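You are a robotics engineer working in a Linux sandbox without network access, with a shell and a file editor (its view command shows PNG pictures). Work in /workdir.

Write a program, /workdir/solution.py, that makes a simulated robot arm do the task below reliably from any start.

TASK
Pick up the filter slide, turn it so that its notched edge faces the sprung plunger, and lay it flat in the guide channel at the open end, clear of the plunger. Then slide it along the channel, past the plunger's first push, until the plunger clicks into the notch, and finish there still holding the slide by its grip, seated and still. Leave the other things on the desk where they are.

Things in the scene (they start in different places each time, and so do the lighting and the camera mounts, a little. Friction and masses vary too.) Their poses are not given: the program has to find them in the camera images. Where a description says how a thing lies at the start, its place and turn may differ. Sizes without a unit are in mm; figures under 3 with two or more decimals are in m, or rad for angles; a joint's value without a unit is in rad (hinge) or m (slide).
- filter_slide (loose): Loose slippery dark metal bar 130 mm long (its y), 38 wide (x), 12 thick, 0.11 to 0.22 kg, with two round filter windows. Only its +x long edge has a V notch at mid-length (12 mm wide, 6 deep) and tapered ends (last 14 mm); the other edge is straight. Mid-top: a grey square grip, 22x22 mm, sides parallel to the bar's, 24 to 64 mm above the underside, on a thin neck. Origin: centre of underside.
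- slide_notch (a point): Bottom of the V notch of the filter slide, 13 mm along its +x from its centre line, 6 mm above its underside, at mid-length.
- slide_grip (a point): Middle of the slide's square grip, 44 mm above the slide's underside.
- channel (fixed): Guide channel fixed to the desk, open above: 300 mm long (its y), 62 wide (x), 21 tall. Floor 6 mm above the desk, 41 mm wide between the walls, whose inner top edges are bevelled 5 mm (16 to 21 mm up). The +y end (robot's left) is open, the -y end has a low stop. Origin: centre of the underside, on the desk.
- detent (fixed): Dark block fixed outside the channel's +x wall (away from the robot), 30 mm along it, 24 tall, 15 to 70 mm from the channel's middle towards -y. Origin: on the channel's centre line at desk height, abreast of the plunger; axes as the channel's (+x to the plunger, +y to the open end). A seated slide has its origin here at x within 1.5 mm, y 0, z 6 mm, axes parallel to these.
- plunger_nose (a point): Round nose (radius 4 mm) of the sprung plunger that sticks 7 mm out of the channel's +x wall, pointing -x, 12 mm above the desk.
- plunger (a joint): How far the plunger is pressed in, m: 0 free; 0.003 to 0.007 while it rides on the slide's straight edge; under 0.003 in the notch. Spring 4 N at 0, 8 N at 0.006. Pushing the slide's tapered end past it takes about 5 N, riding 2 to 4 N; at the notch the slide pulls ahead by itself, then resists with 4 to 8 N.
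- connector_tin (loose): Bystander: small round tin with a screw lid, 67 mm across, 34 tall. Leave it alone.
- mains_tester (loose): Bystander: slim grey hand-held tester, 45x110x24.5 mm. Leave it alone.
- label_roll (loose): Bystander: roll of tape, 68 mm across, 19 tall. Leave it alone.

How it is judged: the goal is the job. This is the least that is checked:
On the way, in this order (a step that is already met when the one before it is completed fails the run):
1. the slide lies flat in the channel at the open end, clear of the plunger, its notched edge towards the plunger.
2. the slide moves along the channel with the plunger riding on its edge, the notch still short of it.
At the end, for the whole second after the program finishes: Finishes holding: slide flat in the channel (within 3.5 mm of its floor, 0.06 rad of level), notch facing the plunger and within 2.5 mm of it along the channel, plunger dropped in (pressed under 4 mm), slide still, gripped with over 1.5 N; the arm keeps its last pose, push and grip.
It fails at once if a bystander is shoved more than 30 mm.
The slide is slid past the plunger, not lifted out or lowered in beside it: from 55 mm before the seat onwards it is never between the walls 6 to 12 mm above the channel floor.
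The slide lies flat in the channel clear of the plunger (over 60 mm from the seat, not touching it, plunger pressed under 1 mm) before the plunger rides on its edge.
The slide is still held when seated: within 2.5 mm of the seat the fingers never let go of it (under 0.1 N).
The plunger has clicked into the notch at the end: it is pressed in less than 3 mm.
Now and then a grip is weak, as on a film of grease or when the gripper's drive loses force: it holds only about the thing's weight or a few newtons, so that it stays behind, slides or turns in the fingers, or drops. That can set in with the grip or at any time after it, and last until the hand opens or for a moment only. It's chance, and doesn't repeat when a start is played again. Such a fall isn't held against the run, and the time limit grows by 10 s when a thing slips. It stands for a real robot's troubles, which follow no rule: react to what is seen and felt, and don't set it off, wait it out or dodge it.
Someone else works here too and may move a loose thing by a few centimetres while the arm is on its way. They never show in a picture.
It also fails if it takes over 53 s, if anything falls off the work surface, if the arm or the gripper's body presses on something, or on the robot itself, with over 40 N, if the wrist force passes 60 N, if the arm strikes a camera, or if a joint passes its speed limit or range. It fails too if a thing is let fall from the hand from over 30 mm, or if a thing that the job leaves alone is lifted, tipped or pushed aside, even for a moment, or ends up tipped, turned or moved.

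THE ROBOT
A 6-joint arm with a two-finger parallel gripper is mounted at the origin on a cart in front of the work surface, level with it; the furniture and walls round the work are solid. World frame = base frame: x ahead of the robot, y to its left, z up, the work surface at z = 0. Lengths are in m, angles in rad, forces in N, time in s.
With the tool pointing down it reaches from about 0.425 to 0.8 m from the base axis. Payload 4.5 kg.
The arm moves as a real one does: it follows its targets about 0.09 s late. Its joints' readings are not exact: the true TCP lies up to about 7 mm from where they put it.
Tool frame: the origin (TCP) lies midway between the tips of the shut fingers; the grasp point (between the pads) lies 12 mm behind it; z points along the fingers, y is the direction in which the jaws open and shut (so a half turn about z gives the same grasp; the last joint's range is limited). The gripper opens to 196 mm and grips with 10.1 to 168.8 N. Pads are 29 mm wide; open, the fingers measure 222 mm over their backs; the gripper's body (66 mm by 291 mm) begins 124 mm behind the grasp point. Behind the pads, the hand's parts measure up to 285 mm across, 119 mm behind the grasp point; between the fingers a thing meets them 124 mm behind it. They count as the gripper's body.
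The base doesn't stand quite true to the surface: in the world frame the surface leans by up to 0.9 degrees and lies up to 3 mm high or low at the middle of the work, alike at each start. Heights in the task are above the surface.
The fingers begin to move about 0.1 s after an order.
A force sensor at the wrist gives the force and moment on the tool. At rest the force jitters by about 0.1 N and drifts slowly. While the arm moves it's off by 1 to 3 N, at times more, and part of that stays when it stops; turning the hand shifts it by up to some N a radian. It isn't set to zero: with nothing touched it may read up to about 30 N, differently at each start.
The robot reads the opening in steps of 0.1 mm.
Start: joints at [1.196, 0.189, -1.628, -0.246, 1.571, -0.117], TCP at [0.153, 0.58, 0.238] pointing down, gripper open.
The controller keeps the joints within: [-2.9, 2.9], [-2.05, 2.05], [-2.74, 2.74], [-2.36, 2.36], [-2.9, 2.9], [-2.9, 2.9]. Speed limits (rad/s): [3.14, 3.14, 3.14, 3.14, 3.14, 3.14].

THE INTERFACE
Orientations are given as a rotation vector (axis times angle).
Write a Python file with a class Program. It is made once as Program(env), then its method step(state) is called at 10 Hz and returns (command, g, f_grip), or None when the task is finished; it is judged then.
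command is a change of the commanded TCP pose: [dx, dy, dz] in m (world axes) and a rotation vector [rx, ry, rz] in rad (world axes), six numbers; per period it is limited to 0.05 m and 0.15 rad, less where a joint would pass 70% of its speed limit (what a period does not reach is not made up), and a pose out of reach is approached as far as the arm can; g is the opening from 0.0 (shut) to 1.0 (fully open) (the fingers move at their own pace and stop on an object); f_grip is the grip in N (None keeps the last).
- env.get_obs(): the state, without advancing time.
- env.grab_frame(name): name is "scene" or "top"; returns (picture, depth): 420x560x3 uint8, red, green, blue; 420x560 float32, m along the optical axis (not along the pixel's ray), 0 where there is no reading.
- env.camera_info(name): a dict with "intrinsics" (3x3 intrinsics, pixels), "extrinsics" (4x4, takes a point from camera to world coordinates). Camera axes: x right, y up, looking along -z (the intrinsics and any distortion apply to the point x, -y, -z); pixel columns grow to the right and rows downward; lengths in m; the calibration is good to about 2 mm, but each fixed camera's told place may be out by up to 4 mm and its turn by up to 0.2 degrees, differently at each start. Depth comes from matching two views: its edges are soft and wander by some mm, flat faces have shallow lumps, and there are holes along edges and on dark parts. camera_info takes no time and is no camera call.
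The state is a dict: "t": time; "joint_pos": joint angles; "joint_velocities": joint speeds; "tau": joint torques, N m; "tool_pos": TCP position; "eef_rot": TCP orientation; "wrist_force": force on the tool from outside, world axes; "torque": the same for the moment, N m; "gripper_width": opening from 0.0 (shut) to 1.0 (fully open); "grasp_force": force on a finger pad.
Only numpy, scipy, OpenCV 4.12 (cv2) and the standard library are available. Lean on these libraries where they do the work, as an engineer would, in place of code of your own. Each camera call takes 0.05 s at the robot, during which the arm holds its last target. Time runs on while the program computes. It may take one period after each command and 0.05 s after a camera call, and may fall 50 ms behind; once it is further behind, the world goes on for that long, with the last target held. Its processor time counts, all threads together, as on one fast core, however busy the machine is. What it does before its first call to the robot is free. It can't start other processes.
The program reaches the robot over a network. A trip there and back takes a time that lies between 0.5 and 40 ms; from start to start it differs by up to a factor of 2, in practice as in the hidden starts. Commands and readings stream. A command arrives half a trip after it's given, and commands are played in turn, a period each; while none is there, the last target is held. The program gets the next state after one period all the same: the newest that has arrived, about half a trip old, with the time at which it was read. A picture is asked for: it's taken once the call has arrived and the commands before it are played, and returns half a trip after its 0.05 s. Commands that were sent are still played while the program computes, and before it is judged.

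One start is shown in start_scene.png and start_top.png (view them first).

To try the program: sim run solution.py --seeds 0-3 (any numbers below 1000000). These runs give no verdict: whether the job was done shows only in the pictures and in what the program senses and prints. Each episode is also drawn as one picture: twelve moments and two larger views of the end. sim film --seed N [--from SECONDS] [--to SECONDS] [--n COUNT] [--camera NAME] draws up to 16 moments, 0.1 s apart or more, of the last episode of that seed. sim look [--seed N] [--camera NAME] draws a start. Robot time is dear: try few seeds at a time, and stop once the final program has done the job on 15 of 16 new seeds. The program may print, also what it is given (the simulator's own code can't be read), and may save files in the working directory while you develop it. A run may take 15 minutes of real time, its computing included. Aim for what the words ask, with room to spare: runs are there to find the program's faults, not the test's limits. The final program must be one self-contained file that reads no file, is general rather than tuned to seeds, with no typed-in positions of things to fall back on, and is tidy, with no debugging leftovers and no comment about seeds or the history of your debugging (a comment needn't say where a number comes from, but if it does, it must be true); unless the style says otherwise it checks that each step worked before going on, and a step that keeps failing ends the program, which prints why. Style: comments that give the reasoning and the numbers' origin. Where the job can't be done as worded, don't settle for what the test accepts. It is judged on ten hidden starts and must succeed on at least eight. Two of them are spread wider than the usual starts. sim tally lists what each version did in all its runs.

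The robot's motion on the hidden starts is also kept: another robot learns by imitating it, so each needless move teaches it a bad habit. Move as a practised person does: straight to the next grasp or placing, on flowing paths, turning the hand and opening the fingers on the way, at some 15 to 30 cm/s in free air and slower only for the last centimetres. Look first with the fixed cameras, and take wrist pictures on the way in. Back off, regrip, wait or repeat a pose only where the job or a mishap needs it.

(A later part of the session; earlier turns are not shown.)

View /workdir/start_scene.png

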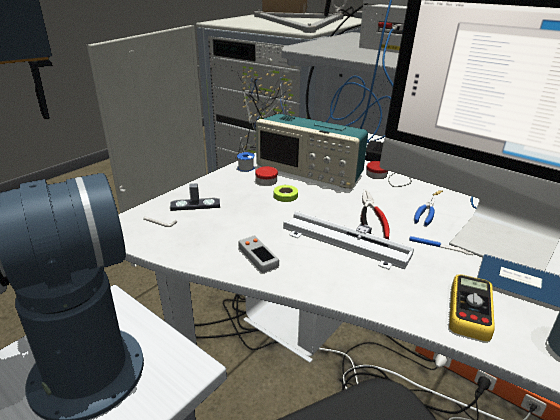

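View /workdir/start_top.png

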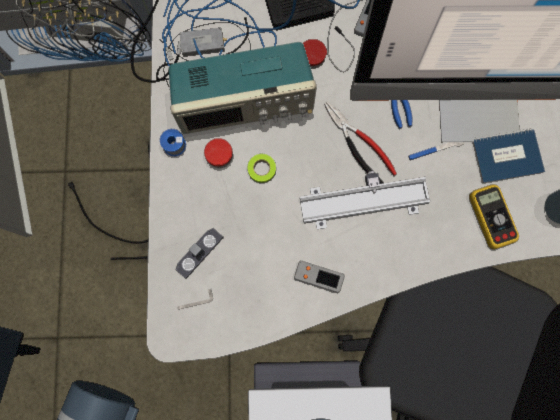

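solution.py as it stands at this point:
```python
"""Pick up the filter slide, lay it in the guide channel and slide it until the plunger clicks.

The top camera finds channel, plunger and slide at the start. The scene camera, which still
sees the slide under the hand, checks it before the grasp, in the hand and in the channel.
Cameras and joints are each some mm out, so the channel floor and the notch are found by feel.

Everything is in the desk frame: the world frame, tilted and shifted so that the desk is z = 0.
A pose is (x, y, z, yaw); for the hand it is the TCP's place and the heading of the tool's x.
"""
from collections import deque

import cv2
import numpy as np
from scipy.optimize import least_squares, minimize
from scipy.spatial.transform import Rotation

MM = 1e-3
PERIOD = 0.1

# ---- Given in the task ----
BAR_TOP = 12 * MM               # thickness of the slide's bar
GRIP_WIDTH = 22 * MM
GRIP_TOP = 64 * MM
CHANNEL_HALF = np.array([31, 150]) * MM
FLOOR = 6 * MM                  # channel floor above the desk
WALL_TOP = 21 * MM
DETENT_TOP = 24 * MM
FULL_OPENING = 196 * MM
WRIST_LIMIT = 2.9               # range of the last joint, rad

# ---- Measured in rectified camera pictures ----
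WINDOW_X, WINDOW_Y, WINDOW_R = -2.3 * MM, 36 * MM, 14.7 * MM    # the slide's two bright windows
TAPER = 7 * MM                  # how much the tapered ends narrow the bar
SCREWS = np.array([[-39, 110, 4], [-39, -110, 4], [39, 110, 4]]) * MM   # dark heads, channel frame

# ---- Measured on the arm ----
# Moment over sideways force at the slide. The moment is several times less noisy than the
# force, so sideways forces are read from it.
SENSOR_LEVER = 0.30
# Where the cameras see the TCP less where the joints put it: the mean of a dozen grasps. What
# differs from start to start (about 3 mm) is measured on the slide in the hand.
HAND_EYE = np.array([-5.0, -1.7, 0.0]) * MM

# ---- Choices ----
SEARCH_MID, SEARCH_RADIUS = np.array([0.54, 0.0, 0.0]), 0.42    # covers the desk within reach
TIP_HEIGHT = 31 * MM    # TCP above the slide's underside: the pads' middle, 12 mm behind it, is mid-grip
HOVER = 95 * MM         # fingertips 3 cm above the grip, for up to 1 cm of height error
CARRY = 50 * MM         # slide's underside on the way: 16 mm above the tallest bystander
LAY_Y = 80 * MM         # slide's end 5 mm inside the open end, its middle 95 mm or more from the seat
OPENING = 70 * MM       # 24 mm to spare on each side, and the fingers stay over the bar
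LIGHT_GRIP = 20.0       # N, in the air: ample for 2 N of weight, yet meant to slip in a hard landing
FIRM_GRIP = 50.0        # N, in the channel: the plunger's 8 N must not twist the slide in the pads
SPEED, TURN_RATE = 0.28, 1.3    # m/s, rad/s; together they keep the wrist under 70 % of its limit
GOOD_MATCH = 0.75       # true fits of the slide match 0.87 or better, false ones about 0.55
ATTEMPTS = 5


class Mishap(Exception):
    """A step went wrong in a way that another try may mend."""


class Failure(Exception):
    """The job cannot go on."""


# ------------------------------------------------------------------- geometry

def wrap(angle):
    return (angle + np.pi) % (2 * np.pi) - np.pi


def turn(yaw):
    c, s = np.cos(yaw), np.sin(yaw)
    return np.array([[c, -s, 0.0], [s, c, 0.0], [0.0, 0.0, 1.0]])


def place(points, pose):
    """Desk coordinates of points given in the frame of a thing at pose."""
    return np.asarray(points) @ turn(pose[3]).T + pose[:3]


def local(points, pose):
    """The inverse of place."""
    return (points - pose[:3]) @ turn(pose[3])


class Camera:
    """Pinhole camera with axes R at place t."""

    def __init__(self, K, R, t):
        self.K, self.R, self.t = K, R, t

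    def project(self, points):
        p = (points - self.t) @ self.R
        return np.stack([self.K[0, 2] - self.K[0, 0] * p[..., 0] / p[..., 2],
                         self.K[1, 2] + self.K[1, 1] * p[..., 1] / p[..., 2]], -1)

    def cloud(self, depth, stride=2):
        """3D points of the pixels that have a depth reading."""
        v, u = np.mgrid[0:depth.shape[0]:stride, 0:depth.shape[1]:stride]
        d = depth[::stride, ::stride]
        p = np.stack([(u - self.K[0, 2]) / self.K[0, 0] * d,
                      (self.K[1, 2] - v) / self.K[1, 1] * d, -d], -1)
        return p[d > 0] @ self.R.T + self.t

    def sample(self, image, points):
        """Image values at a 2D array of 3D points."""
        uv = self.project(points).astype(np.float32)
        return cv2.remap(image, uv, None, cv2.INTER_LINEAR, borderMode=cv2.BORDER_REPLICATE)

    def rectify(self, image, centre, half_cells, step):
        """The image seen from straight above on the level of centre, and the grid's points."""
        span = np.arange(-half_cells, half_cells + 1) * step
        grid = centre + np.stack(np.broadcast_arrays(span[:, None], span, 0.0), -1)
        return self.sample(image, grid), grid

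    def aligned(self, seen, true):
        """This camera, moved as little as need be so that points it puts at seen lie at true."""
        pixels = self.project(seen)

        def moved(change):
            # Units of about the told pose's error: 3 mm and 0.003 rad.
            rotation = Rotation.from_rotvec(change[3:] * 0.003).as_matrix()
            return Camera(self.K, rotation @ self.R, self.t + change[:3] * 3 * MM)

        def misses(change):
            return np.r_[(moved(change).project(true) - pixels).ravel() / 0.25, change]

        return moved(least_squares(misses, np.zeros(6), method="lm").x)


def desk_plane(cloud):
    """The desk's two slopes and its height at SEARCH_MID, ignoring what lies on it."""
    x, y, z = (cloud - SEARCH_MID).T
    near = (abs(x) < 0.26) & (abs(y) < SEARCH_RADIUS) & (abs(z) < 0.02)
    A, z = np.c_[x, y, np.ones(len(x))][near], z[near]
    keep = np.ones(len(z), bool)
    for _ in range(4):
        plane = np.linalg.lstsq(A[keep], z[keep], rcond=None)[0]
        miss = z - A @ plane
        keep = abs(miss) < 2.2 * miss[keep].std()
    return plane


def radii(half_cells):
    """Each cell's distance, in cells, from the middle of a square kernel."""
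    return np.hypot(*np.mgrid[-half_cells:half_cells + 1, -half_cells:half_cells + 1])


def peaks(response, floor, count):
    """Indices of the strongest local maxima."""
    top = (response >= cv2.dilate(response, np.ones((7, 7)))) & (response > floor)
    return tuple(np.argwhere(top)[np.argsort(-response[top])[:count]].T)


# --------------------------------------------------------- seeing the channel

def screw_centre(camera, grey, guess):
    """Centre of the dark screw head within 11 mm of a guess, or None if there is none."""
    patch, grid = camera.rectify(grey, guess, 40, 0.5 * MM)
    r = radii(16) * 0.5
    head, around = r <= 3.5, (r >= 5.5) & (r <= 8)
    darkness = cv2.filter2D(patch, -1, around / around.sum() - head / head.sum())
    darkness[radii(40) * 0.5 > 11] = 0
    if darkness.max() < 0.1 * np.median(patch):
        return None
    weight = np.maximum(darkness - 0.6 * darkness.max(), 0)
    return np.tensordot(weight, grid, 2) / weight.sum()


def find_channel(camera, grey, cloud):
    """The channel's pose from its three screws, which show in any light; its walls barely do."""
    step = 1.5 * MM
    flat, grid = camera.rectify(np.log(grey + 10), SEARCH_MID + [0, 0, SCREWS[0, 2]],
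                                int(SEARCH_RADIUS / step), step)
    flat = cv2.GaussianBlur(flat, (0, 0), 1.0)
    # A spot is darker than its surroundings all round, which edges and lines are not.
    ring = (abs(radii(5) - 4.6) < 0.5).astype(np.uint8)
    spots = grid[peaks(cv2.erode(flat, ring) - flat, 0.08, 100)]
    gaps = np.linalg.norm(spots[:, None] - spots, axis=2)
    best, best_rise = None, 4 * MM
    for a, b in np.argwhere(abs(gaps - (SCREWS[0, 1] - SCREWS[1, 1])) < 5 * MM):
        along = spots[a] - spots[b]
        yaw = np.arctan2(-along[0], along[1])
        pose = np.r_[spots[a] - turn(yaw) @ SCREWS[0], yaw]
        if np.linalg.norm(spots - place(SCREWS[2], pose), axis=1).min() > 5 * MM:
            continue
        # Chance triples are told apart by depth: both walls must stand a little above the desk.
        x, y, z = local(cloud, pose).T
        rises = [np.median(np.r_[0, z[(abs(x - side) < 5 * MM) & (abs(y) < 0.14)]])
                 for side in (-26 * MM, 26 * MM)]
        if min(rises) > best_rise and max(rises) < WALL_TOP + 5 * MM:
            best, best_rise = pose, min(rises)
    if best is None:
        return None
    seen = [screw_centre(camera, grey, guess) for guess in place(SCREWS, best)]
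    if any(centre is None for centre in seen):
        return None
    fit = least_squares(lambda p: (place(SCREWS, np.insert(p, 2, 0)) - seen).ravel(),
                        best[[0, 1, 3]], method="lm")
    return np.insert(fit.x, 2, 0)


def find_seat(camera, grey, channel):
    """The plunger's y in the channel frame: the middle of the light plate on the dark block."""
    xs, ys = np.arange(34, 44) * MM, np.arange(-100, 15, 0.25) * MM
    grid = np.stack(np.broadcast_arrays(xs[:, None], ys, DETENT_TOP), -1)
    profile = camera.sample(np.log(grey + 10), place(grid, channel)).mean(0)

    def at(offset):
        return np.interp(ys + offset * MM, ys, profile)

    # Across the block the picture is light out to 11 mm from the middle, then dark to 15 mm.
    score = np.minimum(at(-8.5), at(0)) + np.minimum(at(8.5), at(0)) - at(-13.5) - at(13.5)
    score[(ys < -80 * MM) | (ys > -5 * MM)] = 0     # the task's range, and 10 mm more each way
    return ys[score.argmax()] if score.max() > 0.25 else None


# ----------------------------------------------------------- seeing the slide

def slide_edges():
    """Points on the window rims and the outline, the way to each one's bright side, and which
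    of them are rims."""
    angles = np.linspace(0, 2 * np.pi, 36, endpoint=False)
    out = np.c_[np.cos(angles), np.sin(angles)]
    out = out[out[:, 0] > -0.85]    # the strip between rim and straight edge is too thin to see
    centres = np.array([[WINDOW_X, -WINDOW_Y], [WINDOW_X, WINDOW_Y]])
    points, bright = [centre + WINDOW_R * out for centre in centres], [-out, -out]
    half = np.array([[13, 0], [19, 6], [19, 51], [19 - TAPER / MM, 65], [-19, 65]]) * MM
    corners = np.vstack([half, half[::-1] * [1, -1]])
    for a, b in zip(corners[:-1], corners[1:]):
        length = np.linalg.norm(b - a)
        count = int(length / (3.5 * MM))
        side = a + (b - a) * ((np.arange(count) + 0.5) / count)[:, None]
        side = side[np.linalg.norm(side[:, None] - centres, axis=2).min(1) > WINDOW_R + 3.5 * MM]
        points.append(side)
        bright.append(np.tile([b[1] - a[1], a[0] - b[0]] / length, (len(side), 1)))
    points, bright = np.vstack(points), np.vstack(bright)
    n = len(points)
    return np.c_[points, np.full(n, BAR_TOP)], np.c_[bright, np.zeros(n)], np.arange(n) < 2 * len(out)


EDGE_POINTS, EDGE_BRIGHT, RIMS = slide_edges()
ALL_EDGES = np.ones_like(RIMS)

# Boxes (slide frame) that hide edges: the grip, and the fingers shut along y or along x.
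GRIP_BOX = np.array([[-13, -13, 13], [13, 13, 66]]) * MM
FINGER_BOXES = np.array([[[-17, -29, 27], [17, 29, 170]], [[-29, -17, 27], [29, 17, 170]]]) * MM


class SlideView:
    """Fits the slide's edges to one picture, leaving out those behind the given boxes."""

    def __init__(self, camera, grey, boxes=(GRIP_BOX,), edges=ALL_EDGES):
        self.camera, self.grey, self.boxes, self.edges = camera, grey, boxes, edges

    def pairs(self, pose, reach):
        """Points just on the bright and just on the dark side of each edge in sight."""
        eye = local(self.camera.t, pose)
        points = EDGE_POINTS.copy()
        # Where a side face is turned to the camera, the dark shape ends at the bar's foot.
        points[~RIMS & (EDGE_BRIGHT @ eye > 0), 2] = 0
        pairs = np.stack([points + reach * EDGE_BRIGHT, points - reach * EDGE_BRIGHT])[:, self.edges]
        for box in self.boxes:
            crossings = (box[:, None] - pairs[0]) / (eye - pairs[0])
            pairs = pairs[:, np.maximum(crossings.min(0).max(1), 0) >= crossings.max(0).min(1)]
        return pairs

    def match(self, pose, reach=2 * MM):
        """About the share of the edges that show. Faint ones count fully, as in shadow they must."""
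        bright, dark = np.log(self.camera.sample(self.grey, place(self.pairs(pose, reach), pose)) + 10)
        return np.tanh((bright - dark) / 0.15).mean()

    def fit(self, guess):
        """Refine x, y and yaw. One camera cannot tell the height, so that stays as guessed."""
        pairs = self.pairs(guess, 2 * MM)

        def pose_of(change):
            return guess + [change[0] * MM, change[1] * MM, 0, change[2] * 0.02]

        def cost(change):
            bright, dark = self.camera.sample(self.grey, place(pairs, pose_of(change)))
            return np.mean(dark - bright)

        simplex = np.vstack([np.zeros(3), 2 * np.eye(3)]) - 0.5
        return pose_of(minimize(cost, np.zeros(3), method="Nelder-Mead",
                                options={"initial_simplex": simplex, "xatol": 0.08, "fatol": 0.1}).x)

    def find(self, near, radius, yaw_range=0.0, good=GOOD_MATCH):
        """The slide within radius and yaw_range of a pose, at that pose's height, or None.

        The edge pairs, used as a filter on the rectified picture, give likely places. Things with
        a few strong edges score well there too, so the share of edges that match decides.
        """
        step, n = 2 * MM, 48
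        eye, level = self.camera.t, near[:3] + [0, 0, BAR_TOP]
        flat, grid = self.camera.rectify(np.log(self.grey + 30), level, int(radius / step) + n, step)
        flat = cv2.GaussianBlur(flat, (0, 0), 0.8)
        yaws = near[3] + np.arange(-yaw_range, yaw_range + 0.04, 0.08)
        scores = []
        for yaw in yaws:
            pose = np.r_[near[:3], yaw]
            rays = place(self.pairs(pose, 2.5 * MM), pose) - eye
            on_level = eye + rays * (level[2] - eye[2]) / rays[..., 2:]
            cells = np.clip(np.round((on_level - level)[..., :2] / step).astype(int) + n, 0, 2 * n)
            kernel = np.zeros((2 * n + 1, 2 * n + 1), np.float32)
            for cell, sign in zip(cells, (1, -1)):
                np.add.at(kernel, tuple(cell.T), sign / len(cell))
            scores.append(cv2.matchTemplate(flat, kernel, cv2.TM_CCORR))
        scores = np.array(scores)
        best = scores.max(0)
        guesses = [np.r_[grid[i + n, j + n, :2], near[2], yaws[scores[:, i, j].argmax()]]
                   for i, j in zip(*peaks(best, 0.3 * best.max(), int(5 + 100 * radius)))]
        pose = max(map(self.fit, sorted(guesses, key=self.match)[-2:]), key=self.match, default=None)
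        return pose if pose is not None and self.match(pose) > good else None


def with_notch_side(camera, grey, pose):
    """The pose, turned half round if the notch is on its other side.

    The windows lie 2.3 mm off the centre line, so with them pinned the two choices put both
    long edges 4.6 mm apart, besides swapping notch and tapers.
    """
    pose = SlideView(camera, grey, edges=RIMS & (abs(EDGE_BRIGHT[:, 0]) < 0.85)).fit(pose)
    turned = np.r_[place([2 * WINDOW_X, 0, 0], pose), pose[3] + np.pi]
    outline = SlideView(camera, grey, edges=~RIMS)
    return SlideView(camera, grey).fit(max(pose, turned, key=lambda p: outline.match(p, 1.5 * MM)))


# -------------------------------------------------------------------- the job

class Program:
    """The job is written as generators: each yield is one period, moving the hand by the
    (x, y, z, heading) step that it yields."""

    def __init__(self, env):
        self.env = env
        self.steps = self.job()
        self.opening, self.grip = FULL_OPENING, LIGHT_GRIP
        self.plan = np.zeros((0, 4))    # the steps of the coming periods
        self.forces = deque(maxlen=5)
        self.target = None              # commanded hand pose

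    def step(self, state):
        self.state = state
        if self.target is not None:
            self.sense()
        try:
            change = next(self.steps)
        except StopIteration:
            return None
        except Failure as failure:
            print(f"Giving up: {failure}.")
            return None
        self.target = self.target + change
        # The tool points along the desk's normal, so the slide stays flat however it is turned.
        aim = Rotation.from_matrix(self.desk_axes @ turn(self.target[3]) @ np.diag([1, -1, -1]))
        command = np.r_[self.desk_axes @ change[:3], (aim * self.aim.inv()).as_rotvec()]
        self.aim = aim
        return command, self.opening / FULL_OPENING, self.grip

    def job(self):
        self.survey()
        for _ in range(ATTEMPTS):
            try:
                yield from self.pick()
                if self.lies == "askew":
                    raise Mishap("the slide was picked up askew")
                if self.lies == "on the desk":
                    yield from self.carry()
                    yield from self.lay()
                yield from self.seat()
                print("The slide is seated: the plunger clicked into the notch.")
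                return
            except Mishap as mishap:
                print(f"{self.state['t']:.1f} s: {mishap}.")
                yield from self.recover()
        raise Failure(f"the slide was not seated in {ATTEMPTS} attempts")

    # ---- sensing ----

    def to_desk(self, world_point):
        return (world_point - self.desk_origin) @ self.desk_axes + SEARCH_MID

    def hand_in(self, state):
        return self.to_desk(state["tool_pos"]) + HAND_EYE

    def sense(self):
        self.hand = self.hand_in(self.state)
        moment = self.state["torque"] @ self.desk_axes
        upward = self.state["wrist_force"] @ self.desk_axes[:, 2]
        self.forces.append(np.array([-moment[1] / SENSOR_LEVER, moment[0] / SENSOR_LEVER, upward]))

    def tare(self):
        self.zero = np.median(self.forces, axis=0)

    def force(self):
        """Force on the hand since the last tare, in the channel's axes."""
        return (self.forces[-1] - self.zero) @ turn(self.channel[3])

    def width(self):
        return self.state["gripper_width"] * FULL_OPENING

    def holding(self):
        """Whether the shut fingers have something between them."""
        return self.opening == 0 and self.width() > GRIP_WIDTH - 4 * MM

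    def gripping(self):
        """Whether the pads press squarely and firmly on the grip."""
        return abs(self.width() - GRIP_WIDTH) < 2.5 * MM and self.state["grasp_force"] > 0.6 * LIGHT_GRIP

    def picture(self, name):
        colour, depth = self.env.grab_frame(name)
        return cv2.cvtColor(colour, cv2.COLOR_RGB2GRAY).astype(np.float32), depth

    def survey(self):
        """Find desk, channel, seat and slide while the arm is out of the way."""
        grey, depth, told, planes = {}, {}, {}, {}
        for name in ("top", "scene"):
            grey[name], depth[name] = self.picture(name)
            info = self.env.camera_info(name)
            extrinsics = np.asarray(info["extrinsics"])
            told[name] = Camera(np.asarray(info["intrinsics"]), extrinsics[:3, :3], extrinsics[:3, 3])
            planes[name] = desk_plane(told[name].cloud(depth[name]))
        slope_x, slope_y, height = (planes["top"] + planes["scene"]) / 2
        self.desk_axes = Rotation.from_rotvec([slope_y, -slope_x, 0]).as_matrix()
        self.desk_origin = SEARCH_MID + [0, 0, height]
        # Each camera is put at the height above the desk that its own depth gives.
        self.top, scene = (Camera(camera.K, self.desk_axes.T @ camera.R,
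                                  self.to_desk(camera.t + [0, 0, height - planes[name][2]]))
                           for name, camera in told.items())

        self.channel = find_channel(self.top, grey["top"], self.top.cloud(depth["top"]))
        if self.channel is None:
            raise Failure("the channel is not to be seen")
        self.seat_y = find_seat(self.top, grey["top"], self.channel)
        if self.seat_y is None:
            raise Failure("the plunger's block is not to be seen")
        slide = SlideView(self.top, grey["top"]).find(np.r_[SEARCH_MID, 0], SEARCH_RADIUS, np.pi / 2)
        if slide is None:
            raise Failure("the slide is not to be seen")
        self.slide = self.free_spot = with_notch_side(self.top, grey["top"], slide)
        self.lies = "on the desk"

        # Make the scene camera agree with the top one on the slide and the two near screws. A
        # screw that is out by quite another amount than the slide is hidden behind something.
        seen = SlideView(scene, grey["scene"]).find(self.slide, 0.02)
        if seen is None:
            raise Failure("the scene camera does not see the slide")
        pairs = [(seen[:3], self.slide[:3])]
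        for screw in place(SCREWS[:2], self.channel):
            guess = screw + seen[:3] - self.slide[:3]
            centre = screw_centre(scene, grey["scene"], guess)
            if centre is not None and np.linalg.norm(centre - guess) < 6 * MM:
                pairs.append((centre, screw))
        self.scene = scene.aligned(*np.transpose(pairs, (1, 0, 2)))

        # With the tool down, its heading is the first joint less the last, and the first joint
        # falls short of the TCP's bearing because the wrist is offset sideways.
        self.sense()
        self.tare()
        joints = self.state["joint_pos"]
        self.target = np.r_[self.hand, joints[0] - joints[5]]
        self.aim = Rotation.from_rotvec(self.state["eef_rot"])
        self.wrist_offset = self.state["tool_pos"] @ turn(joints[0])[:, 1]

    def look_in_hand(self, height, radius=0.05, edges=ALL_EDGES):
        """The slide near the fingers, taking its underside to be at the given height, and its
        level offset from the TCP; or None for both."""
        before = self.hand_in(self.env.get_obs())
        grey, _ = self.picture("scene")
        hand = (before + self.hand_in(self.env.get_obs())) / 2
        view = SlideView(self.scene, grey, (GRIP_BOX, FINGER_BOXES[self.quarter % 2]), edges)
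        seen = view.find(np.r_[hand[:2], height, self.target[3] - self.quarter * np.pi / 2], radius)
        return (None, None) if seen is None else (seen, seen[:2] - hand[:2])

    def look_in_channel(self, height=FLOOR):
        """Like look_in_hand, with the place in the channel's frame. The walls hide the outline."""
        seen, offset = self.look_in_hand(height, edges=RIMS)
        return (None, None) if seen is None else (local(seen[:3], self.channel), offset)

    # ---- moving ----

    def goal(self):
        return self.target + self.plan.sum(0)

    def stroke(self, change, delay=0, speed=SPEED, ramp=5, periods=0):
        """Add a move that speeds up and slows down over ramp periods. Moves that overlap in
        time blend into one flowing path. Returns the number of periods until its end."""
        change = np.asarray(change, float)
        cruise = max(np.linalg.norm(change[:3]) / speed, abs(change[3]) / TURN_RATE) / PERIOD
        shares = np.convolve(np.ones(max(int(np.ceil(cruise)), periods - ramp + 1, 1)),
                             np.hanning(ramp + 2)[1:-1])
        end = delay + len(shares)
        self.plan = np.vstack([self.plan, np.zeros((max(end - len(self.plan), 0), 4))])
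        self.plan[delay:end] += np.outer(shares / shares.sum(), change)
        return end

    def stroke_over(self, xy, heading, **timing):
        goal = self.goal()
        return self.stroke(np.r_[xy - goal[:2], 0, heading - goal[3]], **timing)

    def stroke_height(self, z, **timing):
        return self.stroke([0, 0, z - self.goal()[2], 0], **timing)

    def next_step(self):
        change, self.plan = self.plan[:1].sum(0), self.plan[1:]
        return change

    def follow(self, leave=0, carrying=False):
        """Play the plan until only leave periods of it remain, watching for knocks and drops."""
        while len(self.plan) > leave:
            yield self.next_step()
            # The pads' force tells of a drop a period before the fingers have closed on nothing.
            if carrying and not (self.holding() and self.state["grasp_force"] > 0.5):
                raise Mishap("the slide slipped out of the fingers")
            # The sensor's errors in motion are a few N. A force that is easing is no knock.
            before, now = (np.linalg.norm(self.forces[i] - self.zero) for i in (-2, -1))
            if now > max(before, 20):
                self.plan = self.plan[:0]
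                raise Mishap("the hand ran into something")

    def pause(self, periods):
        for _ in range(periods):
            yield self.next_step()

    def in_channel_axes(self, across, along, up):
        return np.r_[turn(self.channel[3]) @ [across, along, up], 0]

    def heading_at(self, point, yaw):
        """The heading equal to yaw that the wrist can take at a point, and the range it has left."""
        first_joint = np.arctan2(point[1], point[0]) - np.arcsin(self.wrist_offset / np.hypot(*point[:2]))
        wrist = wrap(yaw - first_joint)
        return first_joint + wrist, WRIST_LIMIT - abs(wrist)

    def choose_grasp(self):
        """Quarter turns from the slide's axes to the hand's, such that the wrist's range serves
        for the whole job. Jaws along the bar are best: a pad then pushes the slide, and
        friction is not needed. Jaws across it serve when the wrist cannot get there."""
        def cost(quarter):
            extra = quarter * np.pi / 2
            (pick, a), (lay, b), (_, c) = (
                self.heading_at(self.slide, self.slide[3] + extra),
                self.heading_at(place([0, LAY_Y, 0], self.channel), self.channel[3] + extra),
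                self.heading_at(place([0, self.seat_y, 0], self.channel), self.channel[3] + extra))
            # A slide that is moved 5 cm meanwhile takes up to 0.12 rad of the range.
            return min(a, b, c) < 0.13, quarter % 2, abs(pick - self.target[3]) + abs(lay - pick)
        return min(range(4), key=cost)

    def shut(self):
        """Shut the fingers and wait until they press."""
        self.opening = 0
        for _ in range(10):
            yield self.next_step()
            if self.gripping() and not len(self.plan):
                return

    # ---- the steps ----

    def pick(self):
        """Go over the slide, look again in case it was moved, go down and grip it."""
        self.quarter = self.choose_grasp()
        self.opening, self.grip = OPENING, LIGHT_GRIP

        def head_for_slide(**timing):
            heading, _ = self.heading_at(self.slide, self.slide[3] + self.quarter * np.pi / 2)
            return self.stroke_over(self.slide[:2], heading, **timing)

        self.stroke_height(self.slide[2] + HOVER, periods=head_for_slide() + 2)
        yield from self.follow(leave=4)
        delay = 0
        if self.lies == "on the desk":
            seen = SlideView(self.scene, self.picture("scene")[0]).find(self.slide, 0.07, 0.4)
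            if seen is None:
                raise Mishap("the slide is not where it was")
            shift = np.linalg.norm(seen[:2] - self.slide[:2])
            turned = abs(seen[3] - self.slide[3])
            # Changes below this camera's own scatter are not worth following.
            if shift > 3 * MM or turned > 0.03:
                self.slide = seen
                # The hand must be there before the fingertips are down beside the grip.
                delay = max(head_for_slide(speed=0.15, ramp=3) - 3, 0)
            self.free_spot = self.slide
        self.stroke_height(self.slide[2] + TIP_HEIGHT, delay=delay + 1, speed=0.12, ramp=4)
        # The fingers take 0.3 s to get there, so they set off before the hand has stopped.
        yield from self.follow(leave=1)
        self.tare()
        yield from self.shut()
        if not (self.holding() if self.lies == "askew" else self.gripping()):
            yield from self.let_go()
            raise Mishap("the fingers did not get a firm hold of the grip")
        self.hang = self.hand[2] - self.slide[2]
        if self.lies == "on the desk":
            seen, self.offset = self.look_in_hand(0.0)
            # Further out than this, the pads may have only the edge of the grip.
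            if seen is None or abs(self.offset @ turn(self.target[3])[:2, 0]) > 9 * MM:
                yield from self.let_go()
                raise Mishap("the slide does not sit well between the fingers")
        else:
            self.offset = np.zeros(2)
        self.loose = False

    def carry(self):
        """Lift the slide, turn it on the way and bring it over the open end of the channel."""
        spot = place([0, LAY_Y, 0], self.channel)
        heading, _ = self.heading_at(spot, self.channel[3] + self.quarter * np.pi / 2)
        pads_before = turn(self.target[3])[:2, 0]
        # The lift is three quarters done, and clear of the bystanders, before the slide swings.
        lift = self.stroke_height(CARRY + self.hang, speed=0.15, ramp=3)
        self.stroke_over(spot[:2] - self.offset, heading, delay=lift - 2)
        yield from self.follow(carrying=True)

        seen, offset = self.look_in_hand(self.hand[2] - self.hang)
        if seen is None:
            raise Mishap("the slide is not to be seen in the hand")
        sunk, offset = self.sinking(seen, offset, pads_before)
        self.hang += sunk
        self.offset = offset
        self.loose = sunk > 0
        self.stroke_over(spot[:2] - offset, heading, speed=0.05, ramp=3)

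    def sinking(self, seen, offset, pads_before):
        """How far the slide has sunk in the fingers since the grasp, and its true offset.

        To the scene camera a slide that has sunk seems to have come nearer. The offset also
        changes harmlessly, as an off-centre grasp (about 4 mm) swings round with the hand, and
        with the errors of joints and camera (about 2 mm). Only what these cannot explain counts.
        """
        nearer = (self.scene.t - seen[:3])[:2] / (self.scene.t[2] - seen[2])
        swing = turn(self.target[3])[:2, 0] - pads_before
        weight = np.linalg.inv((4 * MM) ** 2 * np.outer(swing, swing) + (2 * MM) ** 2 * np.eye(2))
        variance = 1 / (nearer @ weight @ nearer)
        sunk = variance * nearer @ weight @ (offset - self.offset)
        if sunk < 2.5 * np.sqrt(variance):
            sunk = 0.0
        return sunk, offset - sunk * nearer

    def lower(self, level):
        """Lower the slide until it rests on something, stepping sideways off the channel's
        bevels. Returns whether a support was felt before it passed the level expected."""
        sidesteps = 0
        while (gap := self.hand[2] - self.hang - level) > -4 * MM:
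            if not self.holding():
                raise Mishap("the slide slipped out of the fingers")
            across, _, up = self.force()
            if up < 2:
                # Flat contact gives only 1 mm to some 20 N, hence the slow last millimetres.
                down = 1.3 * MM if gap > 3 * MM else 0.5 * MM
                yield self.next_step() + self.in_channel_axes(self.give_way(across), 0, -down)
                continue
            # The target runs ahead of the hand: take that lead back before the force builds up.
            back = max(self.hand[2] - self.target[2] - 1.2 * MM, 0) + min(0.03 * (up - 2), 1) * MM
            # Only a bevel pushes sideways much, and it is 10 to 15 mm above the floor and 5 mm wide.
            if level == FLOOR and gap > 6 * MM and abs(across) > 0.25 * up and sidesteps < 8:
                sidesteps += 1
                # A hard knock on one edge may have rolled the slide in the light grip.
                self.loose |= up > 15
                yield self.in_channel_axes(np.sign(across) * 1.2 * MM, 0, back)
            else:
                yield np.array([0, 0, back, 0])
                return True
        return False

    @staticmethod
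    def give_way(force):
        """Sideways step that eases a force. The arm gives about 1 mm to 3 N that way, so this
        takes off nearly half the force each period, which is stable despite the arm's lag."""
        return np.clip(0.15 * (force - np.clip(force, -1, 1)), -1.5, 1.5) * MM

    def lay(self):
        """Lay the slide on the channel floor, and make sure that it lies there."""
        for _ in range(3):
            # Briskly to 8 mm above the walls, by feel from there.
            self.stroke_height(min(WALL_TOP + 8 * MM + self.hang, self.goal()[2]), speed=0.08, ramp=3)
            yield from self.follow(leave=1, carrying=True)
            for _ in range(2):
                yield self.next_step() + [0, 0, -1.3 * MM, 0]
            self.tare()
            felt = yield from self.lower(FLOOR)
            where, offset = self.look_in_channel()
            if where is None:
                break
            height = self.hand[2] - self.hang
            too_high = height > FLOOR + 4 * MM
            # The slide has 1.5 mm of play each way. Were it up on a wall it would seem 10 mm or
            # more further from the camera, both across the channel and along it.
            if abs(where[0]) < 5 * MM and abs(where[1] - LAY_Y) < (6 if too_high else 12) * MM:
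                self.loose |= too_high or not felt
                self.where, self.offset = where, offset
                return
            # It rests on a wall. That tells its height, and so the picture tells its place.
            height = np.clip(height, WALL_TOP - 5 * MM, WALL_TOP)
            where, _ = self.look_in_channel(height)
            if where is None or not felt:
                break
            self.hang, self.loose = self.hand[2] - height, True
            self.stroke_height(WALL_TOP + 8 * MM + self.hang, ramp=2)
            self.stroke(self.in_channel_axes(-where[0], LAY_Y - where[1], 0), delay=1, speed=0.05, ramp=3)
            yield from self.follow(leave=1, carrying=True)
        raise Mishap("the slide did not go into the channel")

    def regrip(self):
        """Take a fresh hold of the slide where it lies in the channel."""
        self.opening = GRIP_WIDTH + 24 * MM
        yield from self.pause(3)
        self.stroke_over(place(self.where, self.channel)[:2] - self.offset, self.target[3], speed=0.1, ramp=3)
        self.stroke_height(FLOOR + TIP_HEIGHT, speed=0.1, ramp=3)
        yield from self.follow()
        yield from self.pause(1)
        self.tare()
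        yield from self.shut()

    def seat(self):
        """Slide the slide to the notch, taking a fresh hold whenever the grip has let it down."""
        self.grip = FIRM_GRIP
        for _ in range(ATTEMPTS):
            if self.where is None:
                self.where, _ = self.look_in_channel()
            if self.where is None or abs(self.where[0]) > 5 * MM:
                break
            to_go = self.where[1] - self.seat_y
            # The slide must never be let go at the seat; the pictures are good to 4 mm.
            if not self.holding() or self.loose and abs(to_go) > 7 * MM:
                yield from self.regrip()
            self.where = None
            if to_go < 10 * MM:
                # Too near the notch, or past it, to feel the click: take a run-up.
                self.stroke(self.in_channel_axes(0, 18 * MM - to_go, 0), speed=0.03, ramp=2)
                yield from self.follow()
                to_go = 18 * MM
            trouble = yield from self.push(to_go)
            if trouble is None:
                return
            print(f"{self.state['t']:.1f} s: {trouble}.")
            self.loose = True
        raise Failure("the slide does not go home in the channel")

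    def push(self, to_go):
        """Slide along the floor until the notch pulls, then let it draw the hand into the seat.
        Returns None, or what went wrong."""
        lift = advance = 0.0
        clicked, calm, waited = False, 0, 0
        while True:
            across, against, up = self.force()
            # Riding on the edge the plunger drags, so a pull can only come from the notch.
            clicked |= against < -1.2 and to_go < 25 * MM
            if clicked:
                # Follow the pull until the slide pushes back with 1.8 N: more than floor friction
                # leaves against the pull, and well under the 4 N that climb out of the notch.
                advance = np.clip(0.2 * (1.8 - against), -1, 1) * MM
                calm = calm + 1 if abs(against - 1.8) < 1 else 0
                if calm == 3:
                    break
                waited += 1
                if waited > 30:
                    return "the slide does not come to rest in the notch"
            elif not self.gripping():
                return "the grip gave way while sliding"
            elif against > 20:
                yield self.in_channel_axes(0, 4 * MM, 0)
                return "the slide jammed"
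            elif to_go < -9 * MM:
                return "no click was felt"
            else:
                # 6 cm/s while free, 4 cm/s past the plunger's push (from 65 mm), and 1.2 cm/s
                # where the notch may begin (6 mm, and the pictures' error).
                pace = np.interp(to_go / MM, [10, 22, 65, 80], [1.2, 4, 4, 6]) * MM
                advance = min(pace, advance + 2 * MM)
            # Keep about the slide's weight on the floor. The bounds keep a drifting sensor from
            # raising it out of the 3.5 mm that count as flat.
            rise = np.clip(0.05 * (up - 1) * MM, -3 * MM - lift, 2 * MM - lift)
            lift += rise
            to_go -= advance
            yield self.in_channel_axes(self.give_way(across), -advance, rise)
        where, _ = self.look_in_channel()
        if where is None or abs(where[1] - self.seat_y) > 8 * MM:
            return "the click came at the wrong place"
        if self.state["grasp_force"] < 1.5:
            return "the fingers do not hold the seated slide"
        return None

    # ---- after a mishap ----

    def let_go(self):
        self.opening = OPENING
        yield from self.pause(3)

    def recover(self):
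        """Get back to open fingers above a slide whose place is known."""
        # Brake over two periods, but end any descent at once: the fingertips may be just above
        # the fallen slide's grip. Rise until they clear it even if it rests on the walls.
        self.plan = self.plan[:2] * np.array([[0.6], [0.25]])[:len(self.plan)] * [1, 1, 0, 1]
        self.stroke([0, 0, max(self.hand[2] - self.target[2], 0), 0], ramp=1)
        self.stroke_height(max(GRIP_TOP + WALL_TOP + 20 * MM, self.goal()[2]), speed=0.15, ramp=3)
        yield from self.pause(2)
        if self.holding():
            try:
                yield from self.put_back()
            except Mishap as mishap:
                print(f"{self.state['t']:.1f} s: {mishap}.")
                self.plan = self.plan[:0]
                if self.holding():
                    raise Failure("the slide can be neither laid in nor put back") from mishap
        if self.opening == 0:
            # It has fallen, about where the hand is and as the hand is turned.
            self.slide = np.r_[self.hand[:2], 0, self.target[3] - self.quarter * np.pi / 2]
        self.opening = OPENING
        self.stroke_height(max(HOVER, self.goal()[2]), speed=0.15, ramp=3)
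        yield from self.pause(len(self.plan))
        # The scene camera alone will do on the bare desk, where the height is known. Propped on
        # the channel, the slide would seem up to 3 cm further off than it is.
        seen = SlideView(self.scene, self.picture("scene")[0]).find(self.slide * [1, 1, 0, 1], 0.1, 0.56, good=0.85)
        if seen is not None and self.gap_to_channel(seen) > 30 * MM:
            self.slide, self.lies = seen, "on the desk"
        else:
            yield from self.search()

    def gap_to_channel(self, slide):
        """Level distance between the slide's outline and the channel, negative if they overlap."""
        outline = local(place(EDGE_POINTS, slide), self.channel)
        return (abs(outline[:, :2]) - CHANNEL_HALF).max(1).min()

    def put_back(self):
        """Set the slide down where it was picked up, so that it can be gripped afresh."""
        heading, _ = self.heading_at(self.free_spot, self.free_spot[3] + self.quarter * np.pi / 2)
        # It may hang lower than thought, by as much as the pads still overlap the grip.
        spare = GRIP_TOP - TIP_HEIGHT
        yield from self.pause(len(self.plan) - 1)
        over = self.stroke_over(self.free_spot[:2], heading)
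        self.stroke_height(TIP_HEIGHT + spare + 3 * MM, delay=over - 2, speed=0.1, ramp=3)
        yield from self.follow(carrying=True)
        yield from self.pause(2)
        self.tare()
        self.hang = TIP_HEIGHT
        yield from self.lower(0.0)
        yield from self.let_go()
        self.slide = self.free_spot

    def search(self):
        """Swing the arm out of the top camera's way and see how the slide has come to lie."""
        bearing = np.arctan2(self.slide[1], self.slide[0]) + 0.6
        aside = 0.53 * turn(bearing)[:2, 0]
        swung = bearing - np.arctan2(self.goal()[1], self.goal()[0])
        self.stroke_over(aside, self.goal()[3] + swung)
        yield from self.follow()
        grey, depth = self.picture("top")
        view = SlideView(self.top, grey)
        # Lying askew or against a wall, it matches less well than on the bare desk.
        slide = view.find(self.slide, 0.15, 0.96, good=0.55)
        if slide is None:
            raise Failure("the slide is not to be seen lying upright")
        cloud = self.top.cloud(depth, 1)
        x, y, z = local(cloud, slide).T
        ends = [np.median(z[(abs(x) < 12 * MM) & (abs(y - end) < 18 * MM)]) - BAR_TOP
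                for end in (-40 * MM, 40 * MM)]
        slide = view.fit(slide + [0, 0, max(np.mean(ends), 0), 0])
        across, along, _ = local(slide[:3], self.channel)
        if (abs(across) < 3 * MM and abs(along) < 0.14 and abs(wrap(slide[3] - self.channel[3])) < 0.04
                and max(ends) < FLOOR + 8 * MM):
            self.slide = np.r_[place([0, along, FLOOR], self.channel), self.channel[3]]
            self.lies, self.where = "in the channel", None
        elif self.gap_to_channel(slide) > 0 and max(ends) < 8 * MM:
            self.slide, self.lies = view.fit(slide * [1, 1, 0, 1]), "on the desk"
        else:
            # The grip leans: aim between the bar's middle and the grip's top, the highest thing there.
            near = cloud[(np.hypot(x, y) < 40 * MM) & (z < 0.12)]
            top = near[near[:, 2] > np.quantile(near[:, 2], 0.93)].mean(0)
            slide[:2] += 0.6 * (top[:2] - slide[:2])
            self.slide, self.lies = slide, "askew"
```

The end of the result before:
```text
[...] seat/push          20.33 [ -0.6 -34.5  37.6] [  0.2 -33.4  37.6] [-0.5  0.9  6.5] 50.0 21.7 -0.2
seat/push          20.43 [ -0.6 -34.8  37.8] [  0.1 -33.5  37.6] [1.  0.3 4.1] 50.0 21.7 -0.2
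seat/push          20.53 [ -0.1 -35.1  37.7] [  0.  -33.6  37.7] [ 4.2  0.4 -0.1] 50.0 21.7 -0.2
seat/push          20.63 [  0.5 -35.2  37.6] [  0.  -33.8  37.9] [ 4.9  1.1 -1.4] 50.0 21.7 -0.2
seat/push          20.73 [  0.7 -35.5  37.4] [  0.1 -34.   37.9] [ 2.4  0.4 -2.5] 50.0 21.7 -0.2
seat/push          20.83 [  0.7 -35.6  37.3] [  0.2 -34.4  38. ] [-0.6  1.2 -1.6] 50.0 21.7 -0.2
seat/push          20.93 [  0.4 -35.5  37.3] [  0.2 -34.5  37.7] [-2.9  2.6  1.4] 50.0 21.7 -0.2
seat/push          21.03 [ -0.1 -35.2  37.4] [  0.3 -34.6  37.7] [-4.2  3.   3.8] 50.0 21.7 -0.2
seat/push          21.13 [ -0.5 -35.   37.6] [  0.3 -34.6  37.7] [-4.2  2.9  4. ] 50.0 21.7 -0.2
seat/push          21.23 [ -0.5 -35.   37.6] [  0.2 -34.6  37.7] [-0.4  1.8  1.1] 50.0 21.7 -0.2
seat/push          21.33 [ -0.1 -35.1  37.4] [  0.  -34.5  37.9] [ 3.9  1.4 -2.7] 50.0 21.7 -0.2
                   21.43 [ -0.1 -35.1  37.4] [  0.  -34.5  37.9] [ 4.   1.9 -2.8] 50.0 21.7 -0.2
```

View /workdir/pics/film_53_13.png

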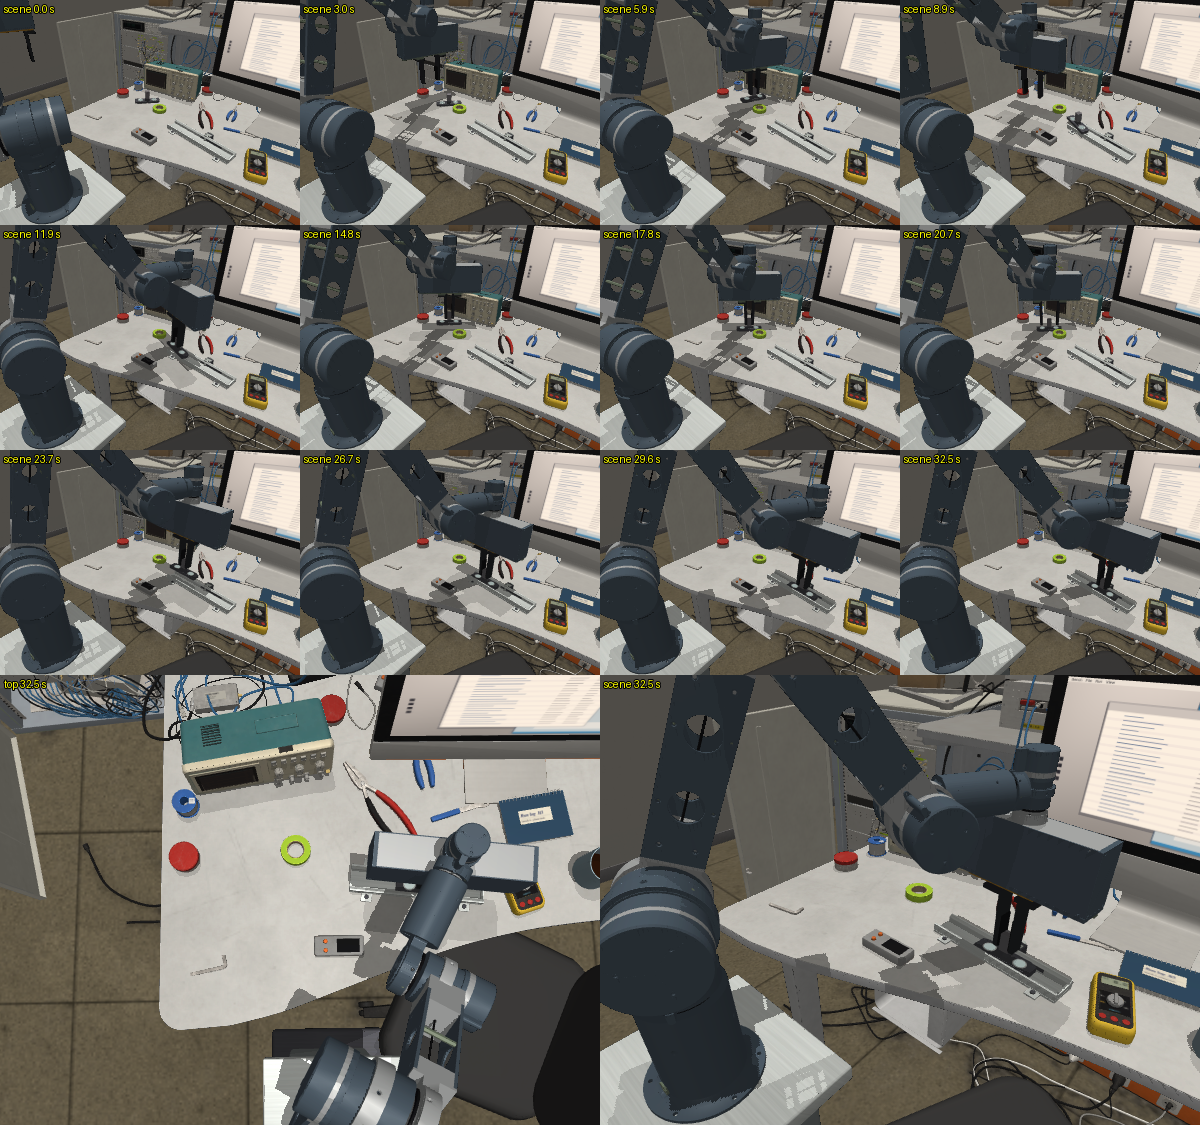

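```bash
cd /workdir; python3 - <<'E'
import pickle,numpy as np
for n,t in (('519_184',2.1),('507_74',1.6),('538_82',1.9),('577_129',2.5),('529_191',2.4)):
    log,fr,C,ch=pickle.load(open(f'log/{n}.pkl','rb'))
    T=np.array([l[1] for l in log]);P=np.array([l[3] for l in log])
    p=np.array([np.interp(t,T,P[:,i]) for i in range(3)]);tl=fr[2][0];i=np.argmin(abs(T-tl));g=log[i-1][2]
    print(n,'moved',t,'look',round(tl,2),'horiz',np.linalg.norm((p-g)[:2]).round(3),'z',p[2].round(3),'at look',P[i].round(3)-[g[0],g[1],0])
s=open('solution.py').read()
def R(a,b):
    global s
    assert s.count(a)==1,a
    s=s.replace(a,b)
R("gap > 6 * MM and abs(across)","gap > 4 * MM and abs(across)")
R('''            # Only a bevel pushes sideways much, and it is 10 to 15 mm above the floor and 5 mm wide.
''','''            # Well above the floor, a sideways push means a bevel; it is 5 mm wide.
''')
a=s.index("            # Keep about the slide's weight");b=s.index("        where, _ = self.look_in_channel()\n        if where is None or abs(where[1]")
s=s[:a]+'''            # Rest on the floor with up to 3 N. The bounds keep a drifting sensor from raising
            # the slide out of the 3.5 mm that count as flat. In the notch only large forces are
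            # eased: with the joints' stiction the hand would otherwise hunt and not come to rest.
            low, high, sideways = (-8, 8, 6) if clicked else (0.5, 3, 1.5)
            rise = np.clip(0.05 * excess(up, low, high) * MM, -3 * MM - lift, 2 * MM - lift)
            lift += rise
            to_go -= advance
            yield self.in_channel_axes(give_way(across, sideways), -advance, rise)
'''+s[b:]
a=s.index("    @staticmethod");b=s.index("    def lay(self")
s=s[:a]+s[b:]
R("self.give_way(across), 0","give_way(across, 1.0), 0")
R('''class Program:
''','''def excess(value, low, high):
    return value - np.clip(value, low, high)


def give_way(force, allowed):
    """Sideways step that eases a force. The arm gives about 1 mm to 3 N that way, so this takes
    off nearly half the excess each period, which is stable despite the arm's lag."""
    return np.clip(0.15 * excess(force, -allowed, allowed), -1.5, 1.5) * MM


class Program:
''')
R("np.clip(0.2 * (1.8 - against), -1, 1)","np.clip(0.25 * (1.8 - against), -1, 1)")
open('solution.py','w').write(s)
E
cat > hold.py <<'E'

_H=Program
class Program(_H):
    k=None
    def step(s,st):
        if s.k is None:
            r=super().step(st)
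            if r is not None: return r
            s.k=0
        s.k+=1;s.state=st;s.sense()
        if s.k in(1,4,8,12): print('   hold',(local(s.hand,s.channel)*1e3).round(2),s.force().round(1))
        return (np.zeros(6),0.,s.grip) if s.k<12 else None
E
cat solution.py dev.py hold.py > e.py; sim run e.py --seeds 14-21 | grep -v drawn | sed 's/np.float64//g; s/array//g; s/peaks.*limit)://'
```

```text
519_184 moved 2.1 look 2.48 horiz 0.118 z 0.143 at look [-0.0116788   0.01328295  0.117     ]
507_74 moved 1.6 look 2.36 horiz 0.223 z 0.174 at look [-0.01394777  0.01117986  0.117     ]
538_82 moved 1.9 look 2.23 horiz 0.104 z 0.143 at look [-0.00944525  0.0147687   0.118     ]
577_129 moved 2.5 look 2.9 horiz 0.121 z 0.136 at look [-0.01024561  0.0139562   0.113     ]
529_191 moved 2.4 look 3.32 horiz 0.217 z 0.153 at look [-0.01207108  0.00764191  0.11      ]
seed 14: ran (17.64 s, 0.29 s of it while the program computed)
   {'wrist_N': 22.37, 'joint_speed': 0.49}
  printed:
      look 4.2 (([-105.9,  262.4,    0. ]), ([ 0.1, -0.1]), (0.006))
      look 6.3 (([ 0.8, 87. , 50.5]), ([0.7, 5.7]), (-0.02))
      look 9.3 (([-0.3, 81. ,  6. ]), ([1.8, 6.8]), (-0.003))
      look 15.2 (([ -3., -41.,   6.]), ([0.8, 7.4]), (-0.009))
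    The slide is seated: the plunger clicked into the notch.
      log 568_119 quarter 0 seat -37.2 F [-2.5  1.3  5.2] gf 50.0
       hold [ -5.14 -48.14  37.54] [-2.5  1.3  5.2]
       hold [ -5.15 -48.13  37.52] [-2.5  1.3  5.4]
       hold [ -5.15 -48.14  37.54] [-2.5  1.3  5.3]
       hold [ -5.15 -48.12  37.51] [-2.5  1.3  5.2]
seed 15: ran (15.4 s, 0.28 s of it while the program computed)
   {'wrist_N': 23.77, 'joint_speed': 0.16}
  printed:
      look 3.7 (([-146.7,  347.6,    0. ]), ([0.6, 1. ]), (-0.011))
      look 5.6 (([-3.9, 83.2, 50.9]), ([-2. ,  3.1]), (-0.019))
      look 8.3 (([ 1.5, 80. ,  6. ]), ([-0.8,  2.3]), (-0.037))
      look 12.9 (([ -1.3, -63.9,   6. ]), ([-0.5,  3.8]), (-0.023))
    The slide is seated: the plunger clicked into the notch.
      log 561_90 quarter 0 seat -61.0 F [-0.9  2.6  5.3] gf 49.9
       hold [ 4.000e-02 -6.746e+01  3.854e+01] [-0.9  2.6  5.3]
       hold [ 3.000e-02 -6.750e+01  3.853e+01] [0.2 3.4 5.6]
       hold [ 2.000e-02 -6.757e+01  3.853e+01] [0.7 4.3 5.5]
       hold [ 1.000e-02 -6.759e+01  3.853e+01] [0.6 4.3 5.5]
seed 16: ran (17.12 s, 0.28 s of it while the program computed)
   {'wrist_N': 6.94, 'joint_speed': 0.37}; upsets: ['filter_slide was moved 20 mm at 1.7 s']
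  printed:
      look 3.9 (([ 50.9, 239.4,   0. ]), ([-3. , -4.9]), (0.011))
      look 6.7 (([ 2.1, 81.7, 50.3]), ([-1. , -4.7]), (0.014))
      look 9.3 (([ 2.3, 81.3,  6. ]), ([ 0.9, -4. ]), (-0.025))
      look 14.6 (([  0.4, -69.9,   6. ]), ([ 0.5, -2.2]), (-0.023))
    The slide is seated: the plunger clicked into the notch.
      log 433_16 quarter 0 seat -66.0 F [4.7 0.9 0.8] gf 49.9
       hold [ -0.29 -67.74  38.34] [4.7 0.9 0.8]
       hold [ -0.29 -67.59  38.33] [ 4.9 -0.   0.8]
       hold [ -0.28 -67.54  38.35] [ 5.  -0.2  0.8]
       hold [ -0.29 -67.52  38.33] [ 5.5 -0.5  0.7]
seed 17: ran (17.02 s, 0.37 s of it while the program computed)
   {'wrist_N': 7.22, 'joint_speed': 0.51}
  printed:
      look 4.8 (([-115.6,  390.7,    0. ]), ([-2. ,  0.8]), (-0.005))
      look 7.3 (([-3.6, 82.7, 51.1]), ([-5.1,  2. ]), (-0.021))
      look 10.0 (([ 1.8, 80.3,  6. ]), ([-4.1,  1.9]), (-0.017))
      look 14.6 (([  0.6, -49.4,   6. ]), ([-3.5,  3.7]), (-0.021))
    The slide is seated: the plunger clicked into the notch.
      log 566_137 quarter 0 seat -46.0 F [2.8 2.5 0.6] gf 50.0
       hold [  4.37 -52.89  38.84] [2.8 2.5 0.6]
       hold [  4.37 -52.9   38.83] [2.9 2.9 0.8]
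       hold [  4.32 -53.03  38.83] [3.8 4.  0.4]
       hold [  4.32 -53.03  38.83] [ 3.9  4.  -0. ]
seed 18: ran (16.26 s, 0.33 s of it while the program computed)
   {'wrist_N': 8.17, 'joint_speed': 0.51}; upsets: ['filter_slide was moved 35 mm at 2.3 s']
  printed:
      look 4.4 (([ -8.3, 285.5,   0. ]), ([2.2, 0.1]), (0.027))
      look 6.3 (([ 1.7, 85.7, 50.4]), ([4.6, 3.3]), (-0.035))
      look 8.9 (([ 1.7, 81.2,  6. ]), ([5.7, 3.8]), (-0.056))
      look 13.8 (([ -0.3, -40.1,   6. ]), ([6.1, 5. ]), (-0.059))
    The slide is seated: the plunger clicked into the notch.
      log 505_65 quarter 0 seat -38.0 F [3.4 0.9 0.7] gf 50.0
       hold [ -5.21 -46.18  39.02] [3.4 0.9 0.7]
       hold [ -5.22 -46.18  39.01] [3.5 0.8 0.5]
       hold [ -5.25 -46.1   38.98] [3.9 0.3 1.1]
       hold [ -5.25 -46.01  38.98] [ 4.5 -0.3  0.8]
seed 19: ran (16.52 s, 0.28 s of it while the program computed)
   {'wrist_N': 7.65, 'joint_speed': 0.52}
  printed:
      look 4.5 (([-167.8,  318.1,    0. ]), ([1.3, 0.4]), (0.003))
      look 6.6 (([ 0.7, 86.1, 51.2]), ([3.7, 4.4]), (-0.024))
      look 9.3 (([ 2. , 80.6,  6. ]), ([4.9, 4.1]), (-0.024))
      look 14.1 (([  0.4, -31.3,   6. ]), ([6.4, 5.8]), (-0.021))
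    The slide is seated: the plunger clicked into the notch.
      log 552_36 quarter 0 seat -29.5 F [4.7 0.9 0.2] gf 50.0
       hold [ -4.53 -38.41  38.76] [4.7 0.9 0.2]
       hold [ -4.53 -38.36  38.76] [4.3 0.3 0.4]
       hold [ -4.48 -38.25  38.82] [ 3.3 -0.1  0.3]
       hold [ -4.49 -38.09  38.79] [ 3.  -0.5  0.2]
seed 20: ran (17.45 s, 0.21 s of it while the program computed)
   {'wrist_N': 21.61, 'joint_speed': 0.17}; upsets: ['filter_slide was moved 26 mm at 2.2 s']
  printed:
      look 4.4 (([ 93.5, 308.4,   0. ]), ([ 0.8, -1.6]), (0.0))
      look 6.2 (([-1.1, 79.3, 50.3]), ([-0.8, -4.1]), (0.011))
      look 8.8 (([ 0.4, 80.8,  6. ]), ([ 1.3, -3.4]), (0.001))
      look 15.0 (([ -3.4, -68.2,   6. ]), ([ 0.9, -2. ]), (-0.002))
    The slide is seated: the plunger clicked into the notch.
      log 507_179 quarter 0 seat -65.2 F [-2.   0.8  5. ] gf 50.0
       hold [ -4.28 -66.11  37.17] [-2.   0.8  5. ]
       hold [ -4.29 -66.11  37.16] [-2.1  0.9  5. ]
       hold [ -4.29 -66.11  37.15] [-2.   0.9  5.3]
       hold [ -4.28 -66.11  37.17] [-2.1  0.9  5.1]
seed 21: ran (14.92 s, 0.28 s of it while the program computed)
   {'wrist_N': 6.56, 'joint_speed': 0.33}
  printed:
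      look 3.8 (([-182.5,  378.3,    0. ]), ([3.2, 3.3]), (-0.003))
      look 5.9 (([-5. , 81.7, 51.1]), ([-0.8,  4.3]), (-0.013))
      look 8.6 (([ 2.7, 80.9,  6. ]), ([1.6, 4.2]), (-0.038))
      look 12.4 (([ -0. , -17.8,   6. ]), ([-0.5,  6. ]), (-0.032))
    The slide is seated: the plunger clicked into the notch.
      log 568_102 quarter 0 seat -14.5 F [0.1 2.6 2.6] gf 50.0
       hold [  1.77 -23.62  37.57] [0.1 2.6 2.6]
       hold [  1.77 -23.73  37.57] [0.2 3.7 2.8]
       hold [  1.76 -23.89  37.58] [0.4 5.  3.1]
       hold [  1.74 -23.96  37.57] [0.6 5.  2.7]
8 run
```

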